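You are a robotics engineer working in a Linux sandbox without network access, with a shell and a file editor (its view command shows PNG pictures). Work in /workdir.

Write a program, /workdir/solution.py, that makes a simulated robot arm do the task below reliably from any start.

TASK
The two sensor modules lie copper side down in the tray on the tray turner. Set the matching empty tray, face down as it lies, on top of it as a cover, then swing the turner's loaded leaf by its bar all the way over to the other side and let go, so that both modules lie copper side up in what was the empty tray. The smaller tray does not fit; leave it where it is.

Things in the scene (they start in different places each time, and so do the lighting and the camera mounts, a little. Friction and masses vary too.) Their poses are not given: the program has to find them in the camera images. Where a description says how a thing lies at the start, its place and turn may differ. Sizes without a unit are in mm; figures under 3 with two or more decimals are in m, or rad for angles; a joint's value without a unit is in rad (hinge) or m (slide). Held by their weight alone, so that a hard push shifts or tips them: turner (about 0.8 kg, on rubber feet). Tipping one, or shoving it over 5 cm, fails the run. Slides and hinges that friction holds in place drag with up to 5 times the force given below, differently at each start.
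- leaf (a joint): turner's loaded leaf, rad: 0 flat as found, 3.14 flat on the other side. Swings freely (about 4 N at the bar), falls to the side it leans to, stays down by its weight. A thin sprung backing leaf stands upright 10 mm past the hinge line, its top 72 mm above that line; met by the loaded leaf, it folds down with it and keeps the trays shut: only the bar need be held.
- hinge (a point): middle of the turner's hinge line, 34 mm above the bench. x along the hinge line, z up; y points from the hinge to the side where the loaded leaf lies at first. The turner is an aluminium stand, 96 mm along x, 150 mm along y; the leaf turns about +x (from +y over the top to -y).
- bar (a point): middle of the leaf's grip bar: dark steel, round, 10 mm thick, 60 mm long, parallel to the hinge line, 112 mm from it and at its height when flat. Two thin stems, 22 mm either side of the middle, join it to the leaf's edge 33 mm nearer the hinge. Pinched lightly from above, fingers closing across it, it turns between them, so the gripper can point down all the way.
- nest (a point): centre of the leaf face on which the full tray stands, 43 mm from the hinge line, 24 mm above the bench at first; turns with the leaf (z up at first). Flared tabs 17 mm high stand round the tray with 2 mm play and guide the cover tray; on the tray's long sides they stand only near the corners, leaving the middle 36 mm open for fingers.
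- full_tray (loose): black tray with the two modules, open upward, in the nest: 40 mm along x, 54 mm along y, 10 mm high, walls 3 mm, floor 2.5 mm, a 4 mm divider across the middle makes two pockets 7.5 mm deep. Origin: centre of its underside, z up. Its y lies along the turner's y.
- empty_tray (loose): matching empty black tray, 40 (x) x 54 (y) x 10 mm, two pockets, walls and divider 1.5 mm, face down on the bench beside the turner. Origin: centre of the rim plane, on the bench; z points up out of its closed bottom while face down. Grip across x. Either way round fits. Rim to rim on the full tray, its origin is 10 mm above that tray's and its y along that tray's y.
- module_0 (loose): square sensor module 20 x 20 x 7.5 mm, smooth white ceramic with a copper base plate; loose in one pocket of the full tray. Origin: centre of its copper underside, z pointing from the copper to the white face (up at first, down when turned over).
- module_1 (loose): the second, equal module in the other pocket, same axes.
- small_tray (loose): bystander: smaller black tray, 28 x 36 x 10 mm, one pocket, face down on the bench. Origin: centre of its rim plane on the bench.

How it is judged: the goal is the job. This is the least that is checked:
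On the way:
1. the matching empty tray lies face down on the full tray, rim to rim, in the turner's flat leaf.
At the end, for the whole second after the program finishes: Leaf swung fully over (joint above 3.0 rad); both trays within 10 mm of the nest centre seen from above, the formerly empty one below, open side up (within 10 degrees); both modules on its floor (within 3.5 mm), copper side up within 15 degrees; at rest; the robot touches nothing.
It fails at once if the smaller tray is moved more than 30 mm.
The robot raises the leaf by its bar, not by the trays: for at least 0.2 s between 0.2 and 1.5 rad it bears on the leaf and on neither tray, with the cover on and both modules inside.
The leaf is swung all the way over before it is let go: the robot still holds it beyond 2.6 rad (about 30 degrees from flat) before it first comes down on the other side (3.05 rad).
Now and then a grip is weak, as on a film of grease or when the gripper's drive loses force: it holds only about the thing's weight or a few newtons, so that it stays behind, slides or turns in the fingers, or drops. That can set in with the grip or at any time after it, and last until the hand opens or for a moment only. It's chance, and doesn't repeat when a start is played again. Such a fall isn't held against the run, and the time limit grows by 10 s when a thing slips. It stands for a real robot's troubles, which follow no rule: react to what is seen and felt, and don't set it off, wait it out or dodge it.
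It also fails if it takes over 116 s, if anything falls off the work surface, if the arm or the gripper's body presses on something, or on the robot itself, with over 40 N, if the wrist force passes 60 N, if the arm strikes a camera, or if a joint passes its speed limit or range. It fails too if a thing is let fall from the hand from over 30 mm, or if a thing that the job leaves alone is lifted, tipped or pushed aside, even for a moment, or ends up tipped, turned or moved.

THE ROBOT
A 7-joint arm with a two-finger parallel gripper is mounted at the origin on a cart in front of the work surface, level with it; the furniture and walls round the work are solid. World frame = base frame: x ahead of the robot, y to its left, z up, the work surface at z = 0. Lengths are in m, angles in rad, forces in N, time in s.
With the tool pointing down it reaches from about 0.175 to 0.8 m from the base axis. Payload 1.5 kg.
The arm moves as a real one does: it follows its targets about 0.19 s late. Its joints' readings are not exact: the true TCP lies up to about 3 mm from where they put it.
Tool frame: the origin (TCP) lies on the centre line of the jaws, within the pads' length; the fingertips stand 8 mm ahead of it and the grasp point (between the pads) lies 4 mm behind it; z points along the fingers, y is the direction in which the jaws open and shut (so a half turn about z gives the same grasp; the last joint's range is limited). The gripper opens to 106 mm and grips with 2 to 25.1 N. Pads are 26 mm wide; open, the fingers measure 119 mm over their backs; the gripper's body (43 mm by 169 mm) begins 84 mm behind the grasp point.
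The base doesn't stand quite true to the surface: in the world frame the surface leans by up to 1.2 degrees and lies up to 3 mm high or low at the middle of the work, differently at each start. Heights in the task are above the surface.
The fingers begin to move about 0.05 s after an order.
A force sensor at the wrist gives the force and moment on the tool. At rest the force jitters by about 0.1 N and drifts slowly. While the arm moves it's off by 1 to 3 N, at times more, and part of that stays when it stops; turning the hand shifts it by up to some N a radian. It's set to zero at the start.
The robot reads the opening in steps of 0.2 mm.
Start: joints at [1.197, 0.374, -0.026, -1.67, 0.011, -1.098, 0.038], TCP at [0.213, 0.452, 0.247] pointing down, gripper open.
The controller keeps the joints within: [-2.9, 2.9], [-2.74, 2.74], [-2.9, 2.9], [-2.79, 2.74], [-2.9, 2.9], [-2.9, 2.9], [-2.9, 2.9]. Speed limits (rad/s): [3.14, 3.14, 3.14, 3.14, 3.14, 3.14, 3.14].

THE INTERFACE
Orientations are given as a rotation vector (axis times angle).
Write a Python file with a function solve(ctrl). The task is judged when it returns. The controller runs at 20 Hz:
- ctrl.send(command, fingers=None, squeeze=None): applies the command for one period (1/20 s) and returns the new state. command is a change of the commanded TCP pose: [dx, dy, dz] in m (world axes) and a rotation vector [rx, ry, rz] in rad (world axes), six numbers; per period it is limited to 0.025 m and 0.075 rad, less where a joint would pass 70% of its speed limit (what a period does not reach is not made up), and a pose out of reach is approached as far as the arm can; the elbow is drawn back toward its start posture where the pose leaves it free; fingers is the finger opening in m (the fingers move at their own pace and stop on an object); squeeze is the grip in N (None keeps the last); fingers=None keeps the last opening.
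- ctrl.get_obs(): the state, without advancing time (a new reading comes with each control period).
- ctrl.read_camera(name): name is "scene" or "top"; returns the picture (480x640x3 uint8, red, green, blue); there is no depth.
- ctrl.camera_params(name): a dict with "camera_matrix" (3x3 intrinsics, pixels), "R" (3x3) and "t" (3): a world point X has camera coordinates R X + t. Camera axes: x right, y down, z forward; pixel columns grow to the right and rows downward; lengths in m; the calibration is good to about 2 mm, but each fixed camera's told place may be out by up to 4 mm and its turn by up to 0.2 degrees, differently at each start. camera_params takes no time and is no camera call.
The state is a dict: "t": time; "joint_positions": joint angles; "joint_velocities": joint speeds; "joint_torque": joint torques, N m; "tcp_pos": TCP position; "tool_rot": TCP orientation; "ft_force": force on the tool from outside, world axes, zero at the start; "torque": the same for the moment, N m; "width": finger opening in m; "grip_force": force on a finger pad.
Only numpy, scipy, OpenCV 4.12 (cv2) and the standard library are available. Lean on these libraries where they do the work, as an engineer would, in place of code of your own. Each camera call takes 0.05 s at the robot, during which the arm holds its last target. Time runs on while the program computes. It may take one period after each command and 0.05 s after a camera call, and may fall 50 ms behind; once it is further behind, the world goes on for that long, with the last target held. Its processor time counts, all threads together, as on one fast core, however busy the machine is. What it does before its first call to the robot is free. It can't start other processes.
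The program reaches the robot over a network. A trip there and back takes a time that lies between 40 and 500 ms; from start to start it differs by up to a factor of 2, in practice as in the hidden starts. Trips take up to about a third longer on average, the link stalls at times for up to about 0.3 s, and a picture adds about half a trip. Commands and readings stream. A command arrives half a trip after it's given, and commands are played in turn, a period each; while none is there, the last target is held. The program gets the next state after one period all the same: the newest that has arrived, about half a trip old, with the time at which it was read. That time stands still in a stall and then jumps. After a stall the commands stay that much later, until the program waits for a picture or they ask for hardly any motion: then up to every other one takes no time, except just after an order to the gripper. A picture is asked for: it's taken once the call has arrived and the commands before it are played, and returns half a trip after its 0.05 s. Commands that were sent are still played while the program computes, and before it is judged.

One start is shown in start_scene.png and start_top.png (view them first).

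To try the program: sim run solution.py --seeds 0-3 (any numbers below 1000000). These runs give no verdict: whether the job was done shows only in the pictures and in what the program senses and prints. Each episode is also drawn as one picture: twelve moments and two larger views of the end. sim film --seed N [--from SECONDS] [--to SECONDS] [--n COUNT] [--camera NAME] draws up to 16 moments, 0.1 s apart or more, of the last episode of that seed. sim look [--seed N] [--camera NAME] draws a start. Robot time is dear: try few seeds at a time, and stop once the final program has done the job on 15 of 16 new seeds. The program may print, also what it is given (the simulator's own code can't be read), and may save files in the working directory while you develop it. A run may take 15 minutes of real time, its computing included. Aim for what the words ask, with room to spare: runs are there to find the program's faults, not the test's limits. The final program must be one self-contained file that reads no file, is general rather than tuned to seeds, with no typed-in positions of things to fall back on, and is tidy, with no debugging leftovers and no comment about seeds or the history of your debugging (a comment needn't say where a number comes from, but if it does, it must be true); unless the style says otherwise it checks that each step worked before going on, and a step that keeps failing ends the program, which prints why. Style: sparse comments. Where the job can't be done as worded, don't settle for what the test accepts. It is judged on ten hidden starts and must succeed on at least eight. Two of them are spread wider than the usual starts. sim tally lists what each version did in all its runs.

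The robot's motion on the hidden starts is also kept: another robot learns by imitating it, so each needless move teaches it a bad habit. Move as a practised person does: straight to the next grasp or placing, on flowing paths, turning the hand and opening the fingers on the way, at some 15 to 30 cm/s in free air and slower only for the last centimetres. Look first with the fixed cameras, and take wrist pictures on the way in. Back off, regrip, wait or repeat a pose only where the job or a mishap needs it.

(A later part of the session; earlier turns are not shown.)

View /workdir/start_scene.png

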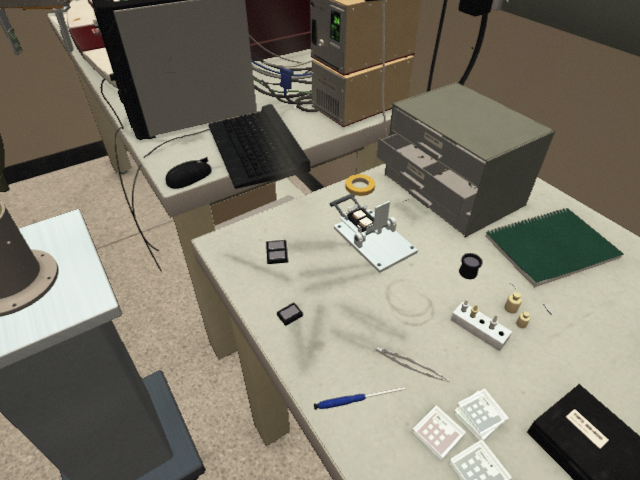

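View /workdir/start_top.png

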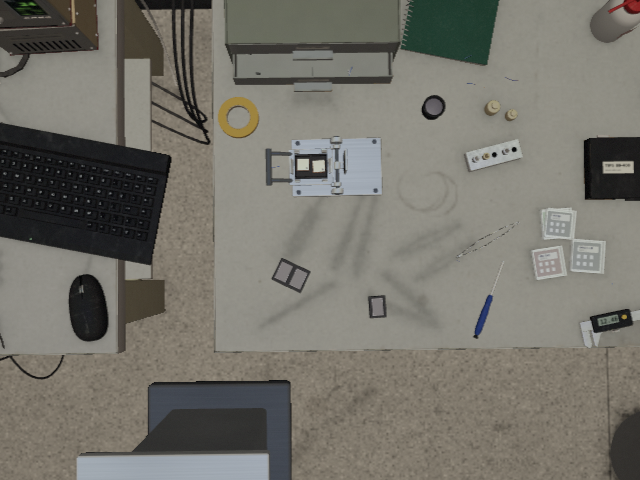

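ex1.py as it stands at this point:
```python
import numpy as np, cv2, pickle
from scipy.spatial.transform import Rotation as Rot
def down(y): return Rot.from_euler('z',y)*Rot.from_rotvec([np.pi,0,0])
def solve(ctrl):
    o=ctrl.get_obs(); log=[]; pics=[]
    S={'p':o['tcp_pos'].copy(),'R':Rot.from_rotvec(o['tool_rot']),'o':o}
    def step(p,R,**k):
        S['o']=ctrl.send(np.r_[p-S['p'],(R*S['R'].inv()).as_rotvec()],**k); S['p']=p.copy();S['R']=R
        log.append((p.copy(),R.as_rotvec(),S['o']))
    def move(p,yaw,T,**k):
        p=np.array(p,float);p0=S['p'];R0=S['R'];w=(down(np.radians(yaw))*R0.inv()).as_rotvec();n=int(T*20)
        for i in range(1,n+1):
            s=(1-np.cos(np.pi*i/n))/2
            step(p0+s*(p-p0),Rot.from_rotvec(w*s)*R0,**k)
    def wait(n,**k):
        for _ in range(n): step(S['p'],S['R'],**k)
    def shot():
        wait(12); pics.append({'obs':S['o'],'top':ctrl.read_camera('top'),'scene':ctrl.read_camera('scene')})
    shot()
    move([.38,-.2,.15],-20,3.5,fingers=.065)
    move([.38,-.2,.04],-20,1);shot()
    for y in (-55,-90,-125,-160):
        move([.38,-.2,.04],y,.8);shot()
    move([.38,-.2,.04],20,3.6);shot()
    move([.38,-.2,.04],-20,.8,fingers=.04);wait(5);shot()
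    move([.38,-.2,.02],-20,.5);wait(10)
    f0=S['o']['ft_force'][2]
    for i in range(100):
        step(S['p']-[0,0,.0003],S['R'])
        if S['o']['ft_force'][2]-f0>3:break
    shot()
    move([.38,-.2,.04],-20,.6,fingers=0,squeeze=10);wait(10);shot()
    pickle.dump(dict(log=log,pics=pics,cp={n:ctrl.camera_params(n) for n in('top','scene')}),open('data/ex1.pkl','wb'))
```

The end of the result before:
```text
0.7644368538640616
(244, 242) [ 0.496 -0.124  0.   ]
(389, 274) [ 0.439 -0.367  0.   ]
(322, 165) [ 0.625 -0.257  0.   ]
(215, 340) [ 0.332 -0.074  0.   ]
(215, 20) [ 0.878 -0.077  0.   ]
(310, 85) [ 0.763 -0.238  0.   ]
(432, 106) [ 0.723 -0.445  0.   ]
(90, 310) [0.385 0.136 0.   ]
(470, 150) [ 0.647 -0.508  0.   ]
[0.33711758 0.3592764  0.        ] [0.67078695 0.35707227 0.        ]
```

```bash
cd /workdir; sed -i 's/    move(\[.38,-.2,.15\],-20,3.5,fingers=.065)/    move([.25,.2,.24],30,1.5);move([.38,-.2,.15],-20,2.3,fingers=.065)/' ex1.py; sim run ex1.py --seeds 3; cat > t1.py <<'E'
import pickle,cv2,numpy as np
np.set_printoptions(precision=4,suppress=True,linewidth=200)
from scipy.spatial.transform import Rotation as Rot
d=pickle.load(open('data/ex1.pkl','rb'))
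for i,(p,r,o) in enumerate(d['log']):
    if i%5==0 or i>len(d['log'])-110 and i%2==0: print(i,round(o['t'],2),p,((o['tcp_pos']-p)*1e3).round(1),np.degrees((Rot.from_rotvec(o['tool_rot'])*Rot.from_rotvec(r).inv()).as_rotvec()).round(1),o['ft_force'].round(1),round(o['width'],4),round(o['grip_force'],1))
P=d['pics']
cv2.imwrite('pics/a.png',np.vstack([np.hstack([P[i][n][:,:,::-1] for n in('top','scene')]) for i in (1,3,6)]))
for n,(x,y,w,s) in dict(top=(285,310,80,3),scene=(275,240,60,4)).items():
    a=[cv2.resize(p[n][y-w:y+w,x-w:x+w,::-1],None,fx=s,fy=s,interpolation=cv2.INTER_CUBIC) for p in P[1:10]]
    cv2.imwrite('pics/h_%s.png'%n,np.vstack([np.hstack(a[i:i+3]) for i in (0,3,6)]))
E
python3 t1.py
```

View /workdir/pics/a.png

View /workdir/pics/h_top.png

View /workdir/pics/h_scene.png

```text
seed 3: ran (34.33 s)
  peaks (forces smoothed over 0.04 s; joint_speed as a share of its limit): {'wrist_N': 31.86, 'joint_speed': 0.34}
seed 3 drawn, picture: /workdir/pics/film_13_3.png
1 run
0 0.0 [0.2112 0.4493 0.2406] [0. 0. 0.] [-0. -0. -0.] [0. 0. 0.] 0.1059 0.0
5 0.2 [0.2112 0.4493 0.2406] [-0.1 -0.1 -0.2] [-0.  0. -0.] [-0.2 -0.3  0. ] 0.1059 0.0
10 0.45 [0.2112 0.4493 0.2406] [-0.  0. -0.] [-0.  0.  0.] [-0.2 -0.  -0.2] 0.1059 0.0
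15 1.48 [0.2129 0.4385 0.2406] [-1.7 10.8 -0. ] [-0.   0.   1.5] [ 0.1 -0.4 -0.3] 0.1059 0.0
20 1.72 [0.2192 0.3979 0.2405] [-7.1 50.7  1.8] [ 0.1 -0.   6.9] [ 0.5 -0.1  0.7] 0.1059 0.0
25 1.97 [0.2286 0.3377 0.2403] [-11.9  89.8   5.3] [ 0.3 -0.2 12.2] [ 0.5 -0.7 -0.5] 0.1059 0.0
30 2.19 [0.2385 0.2739 0.2402] [-15.7 117.5   6.3] [ 0.3 -0.3 16. ] [-0.7  1.  -1.6] 0.1059 0.0
35 2.48 [0.2463 0.2238 0.2401] [-12.2 100.3   7.2] [ 0.3 -0.5 13.6] [ 0.1 -0.5  0.1] 0.1059 0.0
40 2.71 [0.2499 0.2007 0.24  ] [-7.3 66.7  7.3] [ 0.4 -0.6  8.9] [ 0.5 -0.5 -1.3] 0.1059 0.0
45 2.98 [0.2524 0.1926 0.2383] [-2.6 28.   8.2] [ 0.4 -0.7  3.4] [ 0.1 -1.2 -1.1] 0.1059 0.0
50 3.21 [0.2619 0.1634 0.2318] [-9.8 41.6 14.1] [ 0.4 -0.7  4.9] [-0.4 -0.5 -0.5] 0.0871 0.0
55 3.48 [0.2775 0.1153 0.221 ] [-20.5  73.5  21.7] [ 0.3 -0.8  8.8] [-0.2  0.8  0.3] 0.0651 0.0
60 3.72 [0.2975 0.054  0.2071] [-29.3 101.8  28.6] [ 0.2 -0.9 12.4] [ 0.5 -0.5  0.5] 0.0649 0.0
65 3.96 [ 0.3194 -0.0136  0.1919] [-34.9 120.9  33. ] [ 0.2 -0.9 14.8] [-0.1 -0.9  0.6] 0.0649 0.0
70 4.2 [ 0.3409 -0.0797  0.1771] [-38.  127.   33.5] [ 0.  -0.7 15.5] [ 2.9  0.1 -1.1] 0.0649 0.0
75 4.46 [ 0.3594 -0.1365  0.1643] [-33.9 115.2  30.7] [-0.1 -0.7 13.9] [-0.7  0.1  0.8] 0.0649 0.0
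80 4.72 [ 0.3727 -0.1776  0.155 ] [-26.2  89.4  25. ] [-0.3 -0.6 10.7] [ 0.5  1.2 -1.2] 0.0649 0.0
85 4.97 [ 0.3794 -0.1981  0.1504] [-16.1  56.1  17.2] [-0.3 -0.5  6.6] [-0.6 -0.4 -0.8] 0.0649 0.0
90 5.22 [ 0.38  -0.2    0.144] [-4.8 19.8 14.6] [-0.4 -0.5  2.2] [-0.1 -2.8 -0.1] 0.0649 0.0
95 5.46 [ 0.38  -0.2    0.112] [ 0.5  5.5 43.6] [-0.3 -0.6  0.3] [ 0.1 -0.4 -0. ] 0.0649 0.0
100 5.69 [ 0.38 -0.2   0.07] [ 3.2  3.1 75.7] [-0.4 -0.8  0.1] [-0.6  0.3  0.7] 0.0649 0.0
105 5.97 [ 0.38   -0.2     0.0427] [ 3.   2.7 65.4] [-0.4 -0.7  0.1] [0.  0.8 0.2] 0.0649 0.0
110 6.21 [ 0.38 -0.2   0.04] [ 2.8  2.7 30.2] [-0.4 -0.6  0.1] [-0.7 -1.2  0.4] 0.0649 0.0
115 6.42 [ 0.38 -0.2   0.04] [ 2.3  2.9 10.2] [-0.3 -0.6  0.1] [ 0.1 -0.4 -1. ] 0.0649 0.0
120 7.55 [ 0.38 -0.2   0.04] [2.1 2.9 5.9] [-0.3 -0.7  0.3] [-0.2 -0.2 -0.4] 0.0649 0.0
125 7.78 [ 0.38 -0.2   0.04] [2.1 2.9 5.9] [-0.4 -0.7 10.8] [-0.1 -0.5 -0.2] 0.0649 0.0
130 8.05 [ 0.38 -0.2   0.04] [1.3 3.  6.1] [-0.5 -0.6 23.1] [ 0.1 -0.7 -0. ] 0.0649 0.0
135 8.31 [ 0.38 -0.2   0.04] [1.3 3.2 5.9] [-0.6 -0.5 17.3] [-0.5 -0.2  0.3] 0.0649 0.0
140 8.53 [ 0.38 -0.2   0.04] [1.4 3.4 5.8] [-0.6 -0.4  6.4] [ 0.6 -0.5 -0.5] 0.0649 0.0
145 8.8 [ 0.38 -0.2   0.04] [1.4 3.2 5.8] [-0.7 -0.4  0.5] [-0.5 -0.  -0.2] 0.0649 0.0
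150 9.84 [ 0.38 -0.2   0.04] [2.1 2.9 5.9] [-0.7 -0.4  3. ] [-0.2 -0.2 -0.3] 0.0649 0.0
155 10.07 [ 0.38 -0.2   0.04] [2.2 2.9 5.9] [-0.7 -0.3 17.2] [ 0.   0.3 -0.5] 0.0649 0.0
160 10.34 [ 0.38 -0.2   0.04] [1.3 3.1 6.1] [-0.8 -0.2 23.8] [-0.5 -0.7 -0.8] 0.0649 0.0
165 10.57 [ 0.38 -0.2   0.04] [1.2 3.2 5.9] [-0.8 -0.  13.6] [-0.3 -0.1 -1. ] 0.0649 0.0
170 10.81 [ 0.38 -0.2   0.04] [1.4 3.4 5.8] [-0.8  0.1  3.1] [-0.5  0.4 -0.6] 0.0649 0.0
175 11.08 [ 0.38 -0.2   0.04] [2.7 2.9 5.8] [-0.8  0.   0.3] [ 0.2  0.1 -0.9] 0.0649 0.0
180 12.13 [ 0.38 -0.2   0.04] [2.1 2.9 5.9] [-0.8  0.1  7.8] [-0.3 -0.2 -0.5] 0.0649 0.0
185 12.38 [ 0.38 -0.2   0.04] [2.1 2.9 5.9] [-0.8  0.2 22.6] [-0.3  0.3 -0.5] 0.0649 0.0
190 12.63 [ 0.38 -0.2   0.04] [1.2 3.1 6.1] [-0.7  0.4 22.4] [ 0.4 -0.6 -0. ] 0.0649 0.0
195 12.86 [ 0.38 -0.2   0.04] [1.3 3.2 5.8] [-0.6  0.5  9.3] [-0.8 -0.1 -0.9] 0.0649 0.0
200 13.13 [ 0.38 -0.2   0.04] [1.3 3.2 5.7] [-0.6  0.6  1. ] [-0.3 -0.4  0.1] 0.0649 0.0
205 14.18 [ 0.38 -0.2   0.04] [2.1 2.9 5.9] [-0.6  0.5  1.3] [-0.6 -0.1 -0.3] 0.0649 0.0
210 14.43 [ 0.38 -0.2   0.04] [2.1 2.9 5.9] [-0.5  0.6 14. ] [ 0.2  0.3 -0.3] 0.0649 0.0
215 14.68 [ 0.38 -0.2   0.04] [1.2 3.2 6.1] [-0.4  0.7 24.2] [-0.9 -0.5 -0.2] 0.0649 0.0
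220 14.92 [ 0.38 -0.2   0.04] [1.2 3.2 5.9] [-0.3  0.7 16.1] [-0.9 -1.3 -1.3] 0.0649 0.0
225 15.19 [ 0.38 -0.2   0.04] [1.3 3.2 5.8] [-0.2  0.8  3. ] [ 0.3 -0.   0.1] 0.0649 0.0
230 15.43 [ 0.38 -0.2   0.04] [1.5 3.1 5.9] [-0.2  0.8  0.4] [-0.3 -0.3 -0.2] 0.0649 0.0
235 16.67 [ 0.38 -0.2   0.04] [2.2 2.9 5.9] [-0.2  0.8 -1.4] [-0.  -0.2 -0. ] 0.0649 0.0
240 16.9 [ 0.38 -0.2   0.04] [2.1 2.9 5.8] [-0.3  0.8 -6.5] [-0.2  0.  -0.4] 0.0649 0.0
245 17.14 [ 0.38 -0.2   0.04] [2.  2.9 5.9] [ -0.3   0.7 -13.4] [-0.   0.5 -1.2] 0.0649 0.0
250 17.42 [ 0.38 -0.2   0.04] [2.  2.8 5.9] [ -0.5   0.7 -18.8] [-0.4 -0.9 -0.7] 0.0649 0.0
255 17.67 [ 0.38 -0.2   0.04] [1.9 2.6 6. ] [ -0.6   0.5 -24.2] [ 0.3 -1.2 -0.3] 0.0649 0.0
260 17.92 [ 0.38 -0.2   0.04] [1.8 2.5 6.1] [ -0.7   0.4 -28.9] [-0.4  0.2 -0.6] 0.0649 0.0
265 18.14 [ 0.38 -0.2   0.04] [1.8 2.4 6.1] [ -0.8   0.1 -33.9] [ 0.3 -2.  -0.5] 0.0649 0.0
270 18.38 [ 0.38 -0.2   0.04] [1.7 2.2 6.2] [ -0.8  -0.1 -36.1] [-0.6 -0.3  0.4] 0.0649 0.0
275 18.67 [ 0.38 -0.2   0.04] [1.7 2.  6.3] [ -0.8  -0.4 -33.3] [-1.2  0.6  0.2] 0.0649 0.0
280 18.92 [ 0.38 -0.2   0.04] [1.6 1.9 6.4] [ -0.6  -0.6 -31.5] [ 0.4 -0.4  0.4] 0.0649 0.0
285 19.15 [ 0.38 -0.2   0.04] [1.6 1.8 6.4] [ -0.4  -0.8 -29.4] [ 0.8  0.2 -1.3] 0.0649 0.0
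290 19.42 [ 0.38 -0.2   0.04] [1.7 1.7 6.4] [ -0.2  -0.8 -23.5] [-0.3 -1.3 -0. ] 0.0649 0.0
295 19.66 [ 0.38 -0.2   0.04] [1.9 1.6 6.5] [ -0.1  -0.9 -18.2] [ 0.1 -0.1  0.6] 0.0649 0.0
300 19.88 [ 0.38 -0.2   0.04] [1.9 1.5 6.5] [  0.   -0.9 -12.7] [ 0.3  0.3 -0.2] 0.0649 0.0
305 20.15 [ 0.38 -0.2   0.04] [1.7 1.7 6.5] [ 0.1 -0.9 -4.6] [-0.8 -0.7 -0.8] 0.0649 0.0
310 20.4 [ 0.38 -0.2   0.04] [1.1 1.8 6.8] [ 0.1 -0.8 -0.8] [-0.5 -0.2 -0.6] 0.0649 0.0
315 20.66 [ 0.38 -0.2   0.04] [1.9 2.7 6.1] [ 0.2 -0.8 -0.1] [-0.1 -0.5 -0.6] 0.0649 0.0
320 21.69 [ 0.38 -0.2   0.04] [2.  2.9 5.9] [ 0.2 -0.8  8.9] [ 0.  -0.1 -0.2] 0.0649 0.0
325 21.94 [ 0.38 -0.2   0.04] [2.  2.9 5.9] [ 0.  -0.8 25. ] [-0.5  0.3  0.1] 0.0404 0.0
330 22.19 [ 0.38 -0.2   0.04] [2.2 3.1 5.7] [-0.1 -0.8 24.4] [-0.2  0.1 -0.4] 0.04 0.0
335 22.44 [ 0.38 -0.2   0.04] [2.5 3.4 5.6] [-0.3 -0.8  8.2] [-0.1 -0.6  0.2] 0.04 0.0
340 22.69 [ 0.38 -0.2   0.04] [2.5 3.4 5.7] [-0.3 -0.7  1. ] [-0.2 -0.5  0.4] 0.04 0.0
345 22.92 [ 0.38 -0.2   0.04] [2.2 2.9 5.8] [-0.3 -0.7  0.1] [-0.   0.1 -0. ] 0.04 0.0
350 24.01 [ 0.38   -0.2     0.0381] [2.1 2.9 7.8] [-0.3 -0.7  0. ] [ 0.4  0.  -0.1] 0.04 0.0
355 24.24 [ 0.38   -0.2     0.0241] [ 2.1  2.9 21.7] [-0.3 -0.7  0. ] [ 0.2  0.2 -0. ] 0.04 0.0
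360 24.48 [ 0.38 -0.2   0.02] [ 3.1  2.5 19.5] [-0.4 -0.8  0. ] [-0.7 -0.2  0.3] 0.04 0.0
365 24.76 [ 0.38 -0.2   0.02] [2.3 2.9 7.6] [-0.3 -0.7  0. ] [-0.2 -0.8 -0.2] 0.04 0.0
370 24.98 [ 0.38   -0.2     0.0194] [2.2 2.8 6.8] [-0.3 -0.7  0. ] [ 0.1  0.1 -0.4] 0.04 0.0
375 25.24 [ 0.38   -0.2     0.0179] [1.6 3.2 7.9] [-0.3 -0.7  0. ] [ 0.1  0.3 -0.4] 0.04 0.0
380 25.51 [ 0.38   -0.2     0.0164] [1.7 3.1 8.4] [-0.3 -0.7  0. ] [-0.1 -0.4  0.1] 0.04 0.0
385 25.76 [ 0.38   -0.2     0.0149] [2.  3.  8.5] [-0.3 -0.7  0. ] [-0.2  0.1  0.2] 0.04 0.0
390 25.99 [ 0.38   -0.2     0.0134] [2.1 2.9 8.6] [-0.3 -0.7  0. ] [-0.   0.1 -0.7] 0.04 0.0
392 26.11 [ 0.38   -0.2     0.0128] [2.1 2.9 8.5] [-0.3 -0.7  0. ] [-0.2  0.1 -0.5] 0.04 0.0
394 26.2 [ 0.38   -0.2     0.0122] [2.1 2.9 8.6] [-0.3 -0.7  0. ] [-0.   0.  -0.2] 0.04 0.0
395 26.26 [ 0.38   -0.2     0.0119] [2.1 2.9 8.5] [-0.3 -0.7  0. ] [0.2 0.1 0.1] 0.04 0.0
396 26.31 [ 0.38   -0.2     0.0116] [2.1 2.9 8.5] [-0.3 -0.7  0. ] [ 0.3 -0.4 -0.5] 0.04 0.0
398 26.4 [ 0.38  -0.2    0.011] [2.1 2.9 8.6] [-0.3 -0.7  0. ] [ 0.2 -0.1 -0.1] 0.04 0.0
400 26.5 [ 0.38   -0.2     0.0104] [2.1 2.9 8.6] [-0.3 -0.7  0. ] [-0.2  0.1 -0.2] 0.04 0.0
402 26.6 [ 0.38   -0.2     0.0098] [2.2 2.9 8.6] [-0.3 -0.7  0. ] [ 0.1 -0.2  0.1] 0.04 0.0
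404 26.68 [ 0.38   -0.2     0.0092] [2.1 2.9 8.7] [-0.3 -0.7  0. ] [ 0.  -0.1 -0.4] 0.04 0.0
405 26.73 [ 0.38   -0.2     0.0089] [2.2 2.9 8.7] [-0.3 -0.7  0. ] [ 0.  -0.5 -0.4] 0.04 0.0
406 26.8 [ 0.38   -0.2     0.0086] [2.2 2.9 8.6] [-0.3 -0.7  0. ] [ 0.3 -0.2 -0.3] 0.04 0.0
408 26.89 [ 0.38  -0.2    0.008] [2.1 2.9 8.6] [-0.3 -0.7  0. ] [ 0.3 -0.3 -0.3] 0.04 0.0
410 27.01 [ 0.38   -0.2     0.0074] [2.1 2.9 8.5] [-0.3 -0.7  0. ] [ 0.1 -0.2 -0.3] 0.04 0.0
412 27.11 [ 0.38   -0.2     0.0068] [2.1 2.9 8.5] [-0.3 -0.7  0. ] [ 0.2 -0.4 -0.5] 0.04 0.0
414 27.21 [ 0.38   -0.2     0.0062] [2.1 2.9 8.5] [-0.3 -0.7  0. ] [-0.1 -0.2 -0.4] 0.04 0.0
415 27.25 [ 0.38   -0.2     0.0059] [2.1 2.9 8.6] [-0.3 -0.7  0. ] [-0.  -0.  -0.5] 0.04 0.0
416 27.3 [ 0.38   -0.2     0.0056] [2.1 2.9 8.6] [-0.3 -0.7  0. ] [-0.5 -0.1 -0.6] 0.04 0.0
418 27.41 [ 0.38  -0.2    0.005] [2.1 2.9 8.5] [-0.3 -0.7  0. ] [-0.2 -0.2 -0.6] 0.04 0.0
420 27.51 [ 0.38   -0.2     0.0044] [2.2 2.9 8.5] [-0.3 -0.7  0. ] [-0.1 -0.  -0.5] 0.04 0.0
422 27.58 [ 0.38   -0.2     0.0038] [2.2 2.9 8.7] [-0.3 -0.7  0. ] [ 0.1 -0.4 -0.9] 0.04 0.0
424 27.68 [ 0.38   -0.2     0.0032] [2.1 2.9 8.7] [-0.3 -0.7  0. ] [-0.3 -0.5 -0.3] 0.04 0.0
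425 27.73 [ 0.38   -0.2     0.0029] [2.1 2.9 8.7] [-0.3 -0.7  0. ] [ 0.2 -0.7 -0.1] 0.04 0.0
426 27.81 [ 0.38   -0.2     0.0026] [2.1 2.9 8.5] [-0.3 -0.7  0. ] [-0.1 -0.7 -0.4] 0.04 0.0
428 27.88 [ 0.38  -0.2    0.002] [2.2 2.9 8.7] [-0.3 -0.7  0. ] [-0.1 -0.3 -0.2] 0.04 0.0
430 28.01 [ 0.38   -0.2     0.0014] [2.1 2.9 8.5] [-0.3 -0.7  0. ] [ 0.  -0.4 -0.5] 0.04 0.0
432 28.11 [ 0.38   -0.2     0.0008] [2.1 2.9 8.5] [-0.3 -0.7  0. ] [ 0.  -0.6 -0.4] 0.04 0.0
434 28.19 [ 0.38   -0.2     0.0002] [2.1 2.9 8.6] [-0.3 -0.7  0. ] [ 0.1 -0.6 -0.3] 0.04 0.0
435 28.26 [ 0.38   -0.2    -0.0001] [2.1 2.9 8.5] [-0.3 -0.7  0. ] [-0.3 -0.5 -0.6] 0.04 0.0
436 28.31 [ 0.38   -0.2    -0.0004] [2.1 2.9 8.5] [-0.3 -0.7  0. ] [ 0.  -0.  -0.4] 0.04 0.0
438 28.41 [ 0.38  -0.2   -0.001] [2.1 2.9 8.5] [-0.3 -0.7  0. ] [ 0.  -0.1 -0.3] 0.04 0.0
440 28.46 [ 0.38   -0.2    -0.0016] [2.1 2.9 8.8] [-0.3 -0.7  0. ] [ 0.1  0.1 -0.3] 0.04 0.0
442 28.61 [ 0.38   -0.2    -0.0022] [2.1 2.9 8.5] [-0.3 -0.7  0. ] [ 0.2 -0.3 -0.6] 0.04 0.0
444 28.71 [ 0.38   -0.2    -0.0028] [2.1 2.9 8.5] [-0.3 -0.7  0. ] [-0.1  0.1 -0.2] 0.04 0.0
445 28.74 [ 0.38   -0.2    -0.0031] [2.1 2.9 8.6] [-0.3 -0.7  0. ] [-0.1 -0.3 -0.3] 0.04 0.0
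446 28.79 [ 0.38   -0.2    -0.0034] [2.1 2.9 8.6] [-0.3 -0.7  0. ] [ 0.  -0.2 -0.1] 0.04 0.0
448 28.9 [ 0.38  -0.2   -0.004] [2.1 2.9 8.6] [-0.3 -0.7  0. ] [ 0.2  0.  -0.3] 0.04 0.0
450 29.0 [ 0.38   -0.2    -0.0046] [2.2 2.9 8.6] [-0.3 -0.7  0. ] [ 0.2 -0.2 -0.4] 0.04 0.0
452 29.11 [ 0.38   -0.2    -0.0052] [2.1 2.9 8.8] [-0.3 -0.7  0. ] [0.1 0.5 3.7] 0.04 1.9
454 29.2 [ 0.38   -0.2    -0.0052] [2.2 2.9 8.7] [-0.3 -0.7  0. ] [-1.1  1.2  8.6] 0.04 4.5
455 29.26 [ 0.38   -0.2    -0.0052] [2.1 2.9 8.7] [-0.3 -0.7  0. ] [-1.2  1.6 11.6] 0.04 5.8
456 29.31 [ 0.38   -0.2    -0.0052] [2.1 2.9 8.7] [-0.3 -0.7  0. ] [-1.6  2.  14. ] 0.04 7.0
458 29.41 [ 0.38   -0.2    -0.0052] [2.2 2.9 8.6] [-0.3 -0.7  0.1] [-2.1  2.6 18.8] 0.04 9.4
460 29.48 [ 0.38   -0.2    -0.0052] [2.2 2.9 8.6] [-0.3 -0.7  0.1] [-2.6  3.1 21.1] 0.04 10.7
462 29.59 [ 0.38   -0.2    -0.0052] [2.2 2.9 8.6] [-0.3 -0.7  0.1] [-2.7  3.4 23. ] 0.04 11.6
464 29.68 [ 0.38   -0.2    -0.0052] [2.2 2.9 8.6] [-0.3 -0.7  0.1] [-2.7  3.5 23.5] 0.04 11.8
465 30.49 [ 0.38   -0.2    -0.0044] [2.2 2.9 7.8] [-0.3 -0.7  0.1] [-2.9  3.5 24. ] 0.04 12.0
466 30.54 [ 0.38   -0.2    -0.0022] [2.2 2.9 5.6] [-0.3 -0.7  0.1] [-2.6  3.5 23.8] 0.04 12.0
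468 30.66 [ 0.38   -0.2     0.0061] [ 2.2  2.9 -2.7] [-0.3 -0.7  0.1] [-3.1  3.4 24. ] 0.04 12.0
470 30.74 [ 0.38   -0.2     0.0174] [  2.2   2.8 -14. ] [-0.3 -0.7  0.1] [-3.   3.5 23.6] 0.04 12.0
472 30.86 [ 0.38   -0.2     0.0287] [  4.7   9.5 -25.5] [ 0.2 -0.7  0.2] [ 1.4 16.5 28.9] 0.0251 14.3
474 30.97 [ 0.38  -0.2    0.037] [  3.6   4.8 -32.7] [-0.2 -0.8  0.2] [-0.2 -0.4 -0.6] 0.0053 0.0
475 31.02 [ 0.38   -0.2     0.0392] [  0.6   2.3 -31.9] [-0.3 -0.6 -0.1] [-1.2 -0.9 -0.2] 0.0018 0.0
476 31.04 [ 0.38 -0.2   0.04] [  0.5   3.  -30.7] [-0.3 -0.5 -0.1] [-0.3 -1.   0.2] 0.0012 0.0
478 31.16 [ 0.38 -0.2   0.04] [  2.4   3.1 -19. ] [-0.3 -0.7  0. ] [-0.1 -0.7  0.6] 0.0004 0.0
480 31.26 [ 0.38 -0.2   0.04] [ 2.2  2.7 -8.7] [-0.3 -0.8 -0. ] [-0.9  0.8 -0.6] 0.0004 0.0
482 31.37 [ 0.38 -0.2   0.04] [ 2.6  2.6 -0. ] [-0.4 -0.8 -0. ] [ 0.6 -0.  -0.8] 0.0004 0.0
484 31.45 [ 0.38 -0.2   0.04] [2.4 2.7 3.3] [-0.4 -0.8 -0. ] [ 0.5 -0.4 -0. ] 0.0004 0.0
485 31.5 [ 0.38 -0.2   0.04] [2.3 2.8 4.3] [-0.3 -0.8 -0. ] [ 0.1  0.4 -0.1] 0.0004 0.0
486 31.57 [ 0.38 -0.2   0.04] [2.  3.  4.9] [-0.3 -0.7 -0. ] [ 0.1 -0.3 -0.2] 0.0004 0.0
488 31.65 [ 0.38 -0.2   0.04] [1.9 3.  5.3] [-0.3 -0.7 -0. ] [-0.2 -0.1 -0.1] 0.0004 0.0
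490 31.76 [ 0.38 -0.2   0.04] [1.9 3.  5.5] [-0.3 -0.7 -0. ] [-0.1 -0.5 -0.5] 0.0004 0.0
492 31.86 [ 0.38 -0.2   0.04] [2.  3.  5.7] [-0.3 -0.7 -0. ] [ 0.1 -0.2 -0.4] 0.0004 0.0
494 31.95 [ 0.38 -0.2   0.04] [2.  2.9 5.7] [-0.3 -0.7 -0. ] [ 0.3 -0.2 -0.2] 0.0004 0.0
495 31.99 [ 0.38 -0.2   0.04] [2.  3.  5.8] [-0.3 -0.7  0. ] [-0.  -0.4 -0.3] 0.0004 0.0
496 32.07 [ 0.38 -0.2   0.04] [2.1 2.9 5.8] [-0.3 -0.7  0. ] [ 0.2 -0.  -0.4] 0.0004 0.0
498 32.15 [ 0.38 -0.2   0.04] [2.1 3.  5.8] [-0.3 -0.7  0. ] [-0.3 -0.1 -0.4] 0.0004 0.0
```

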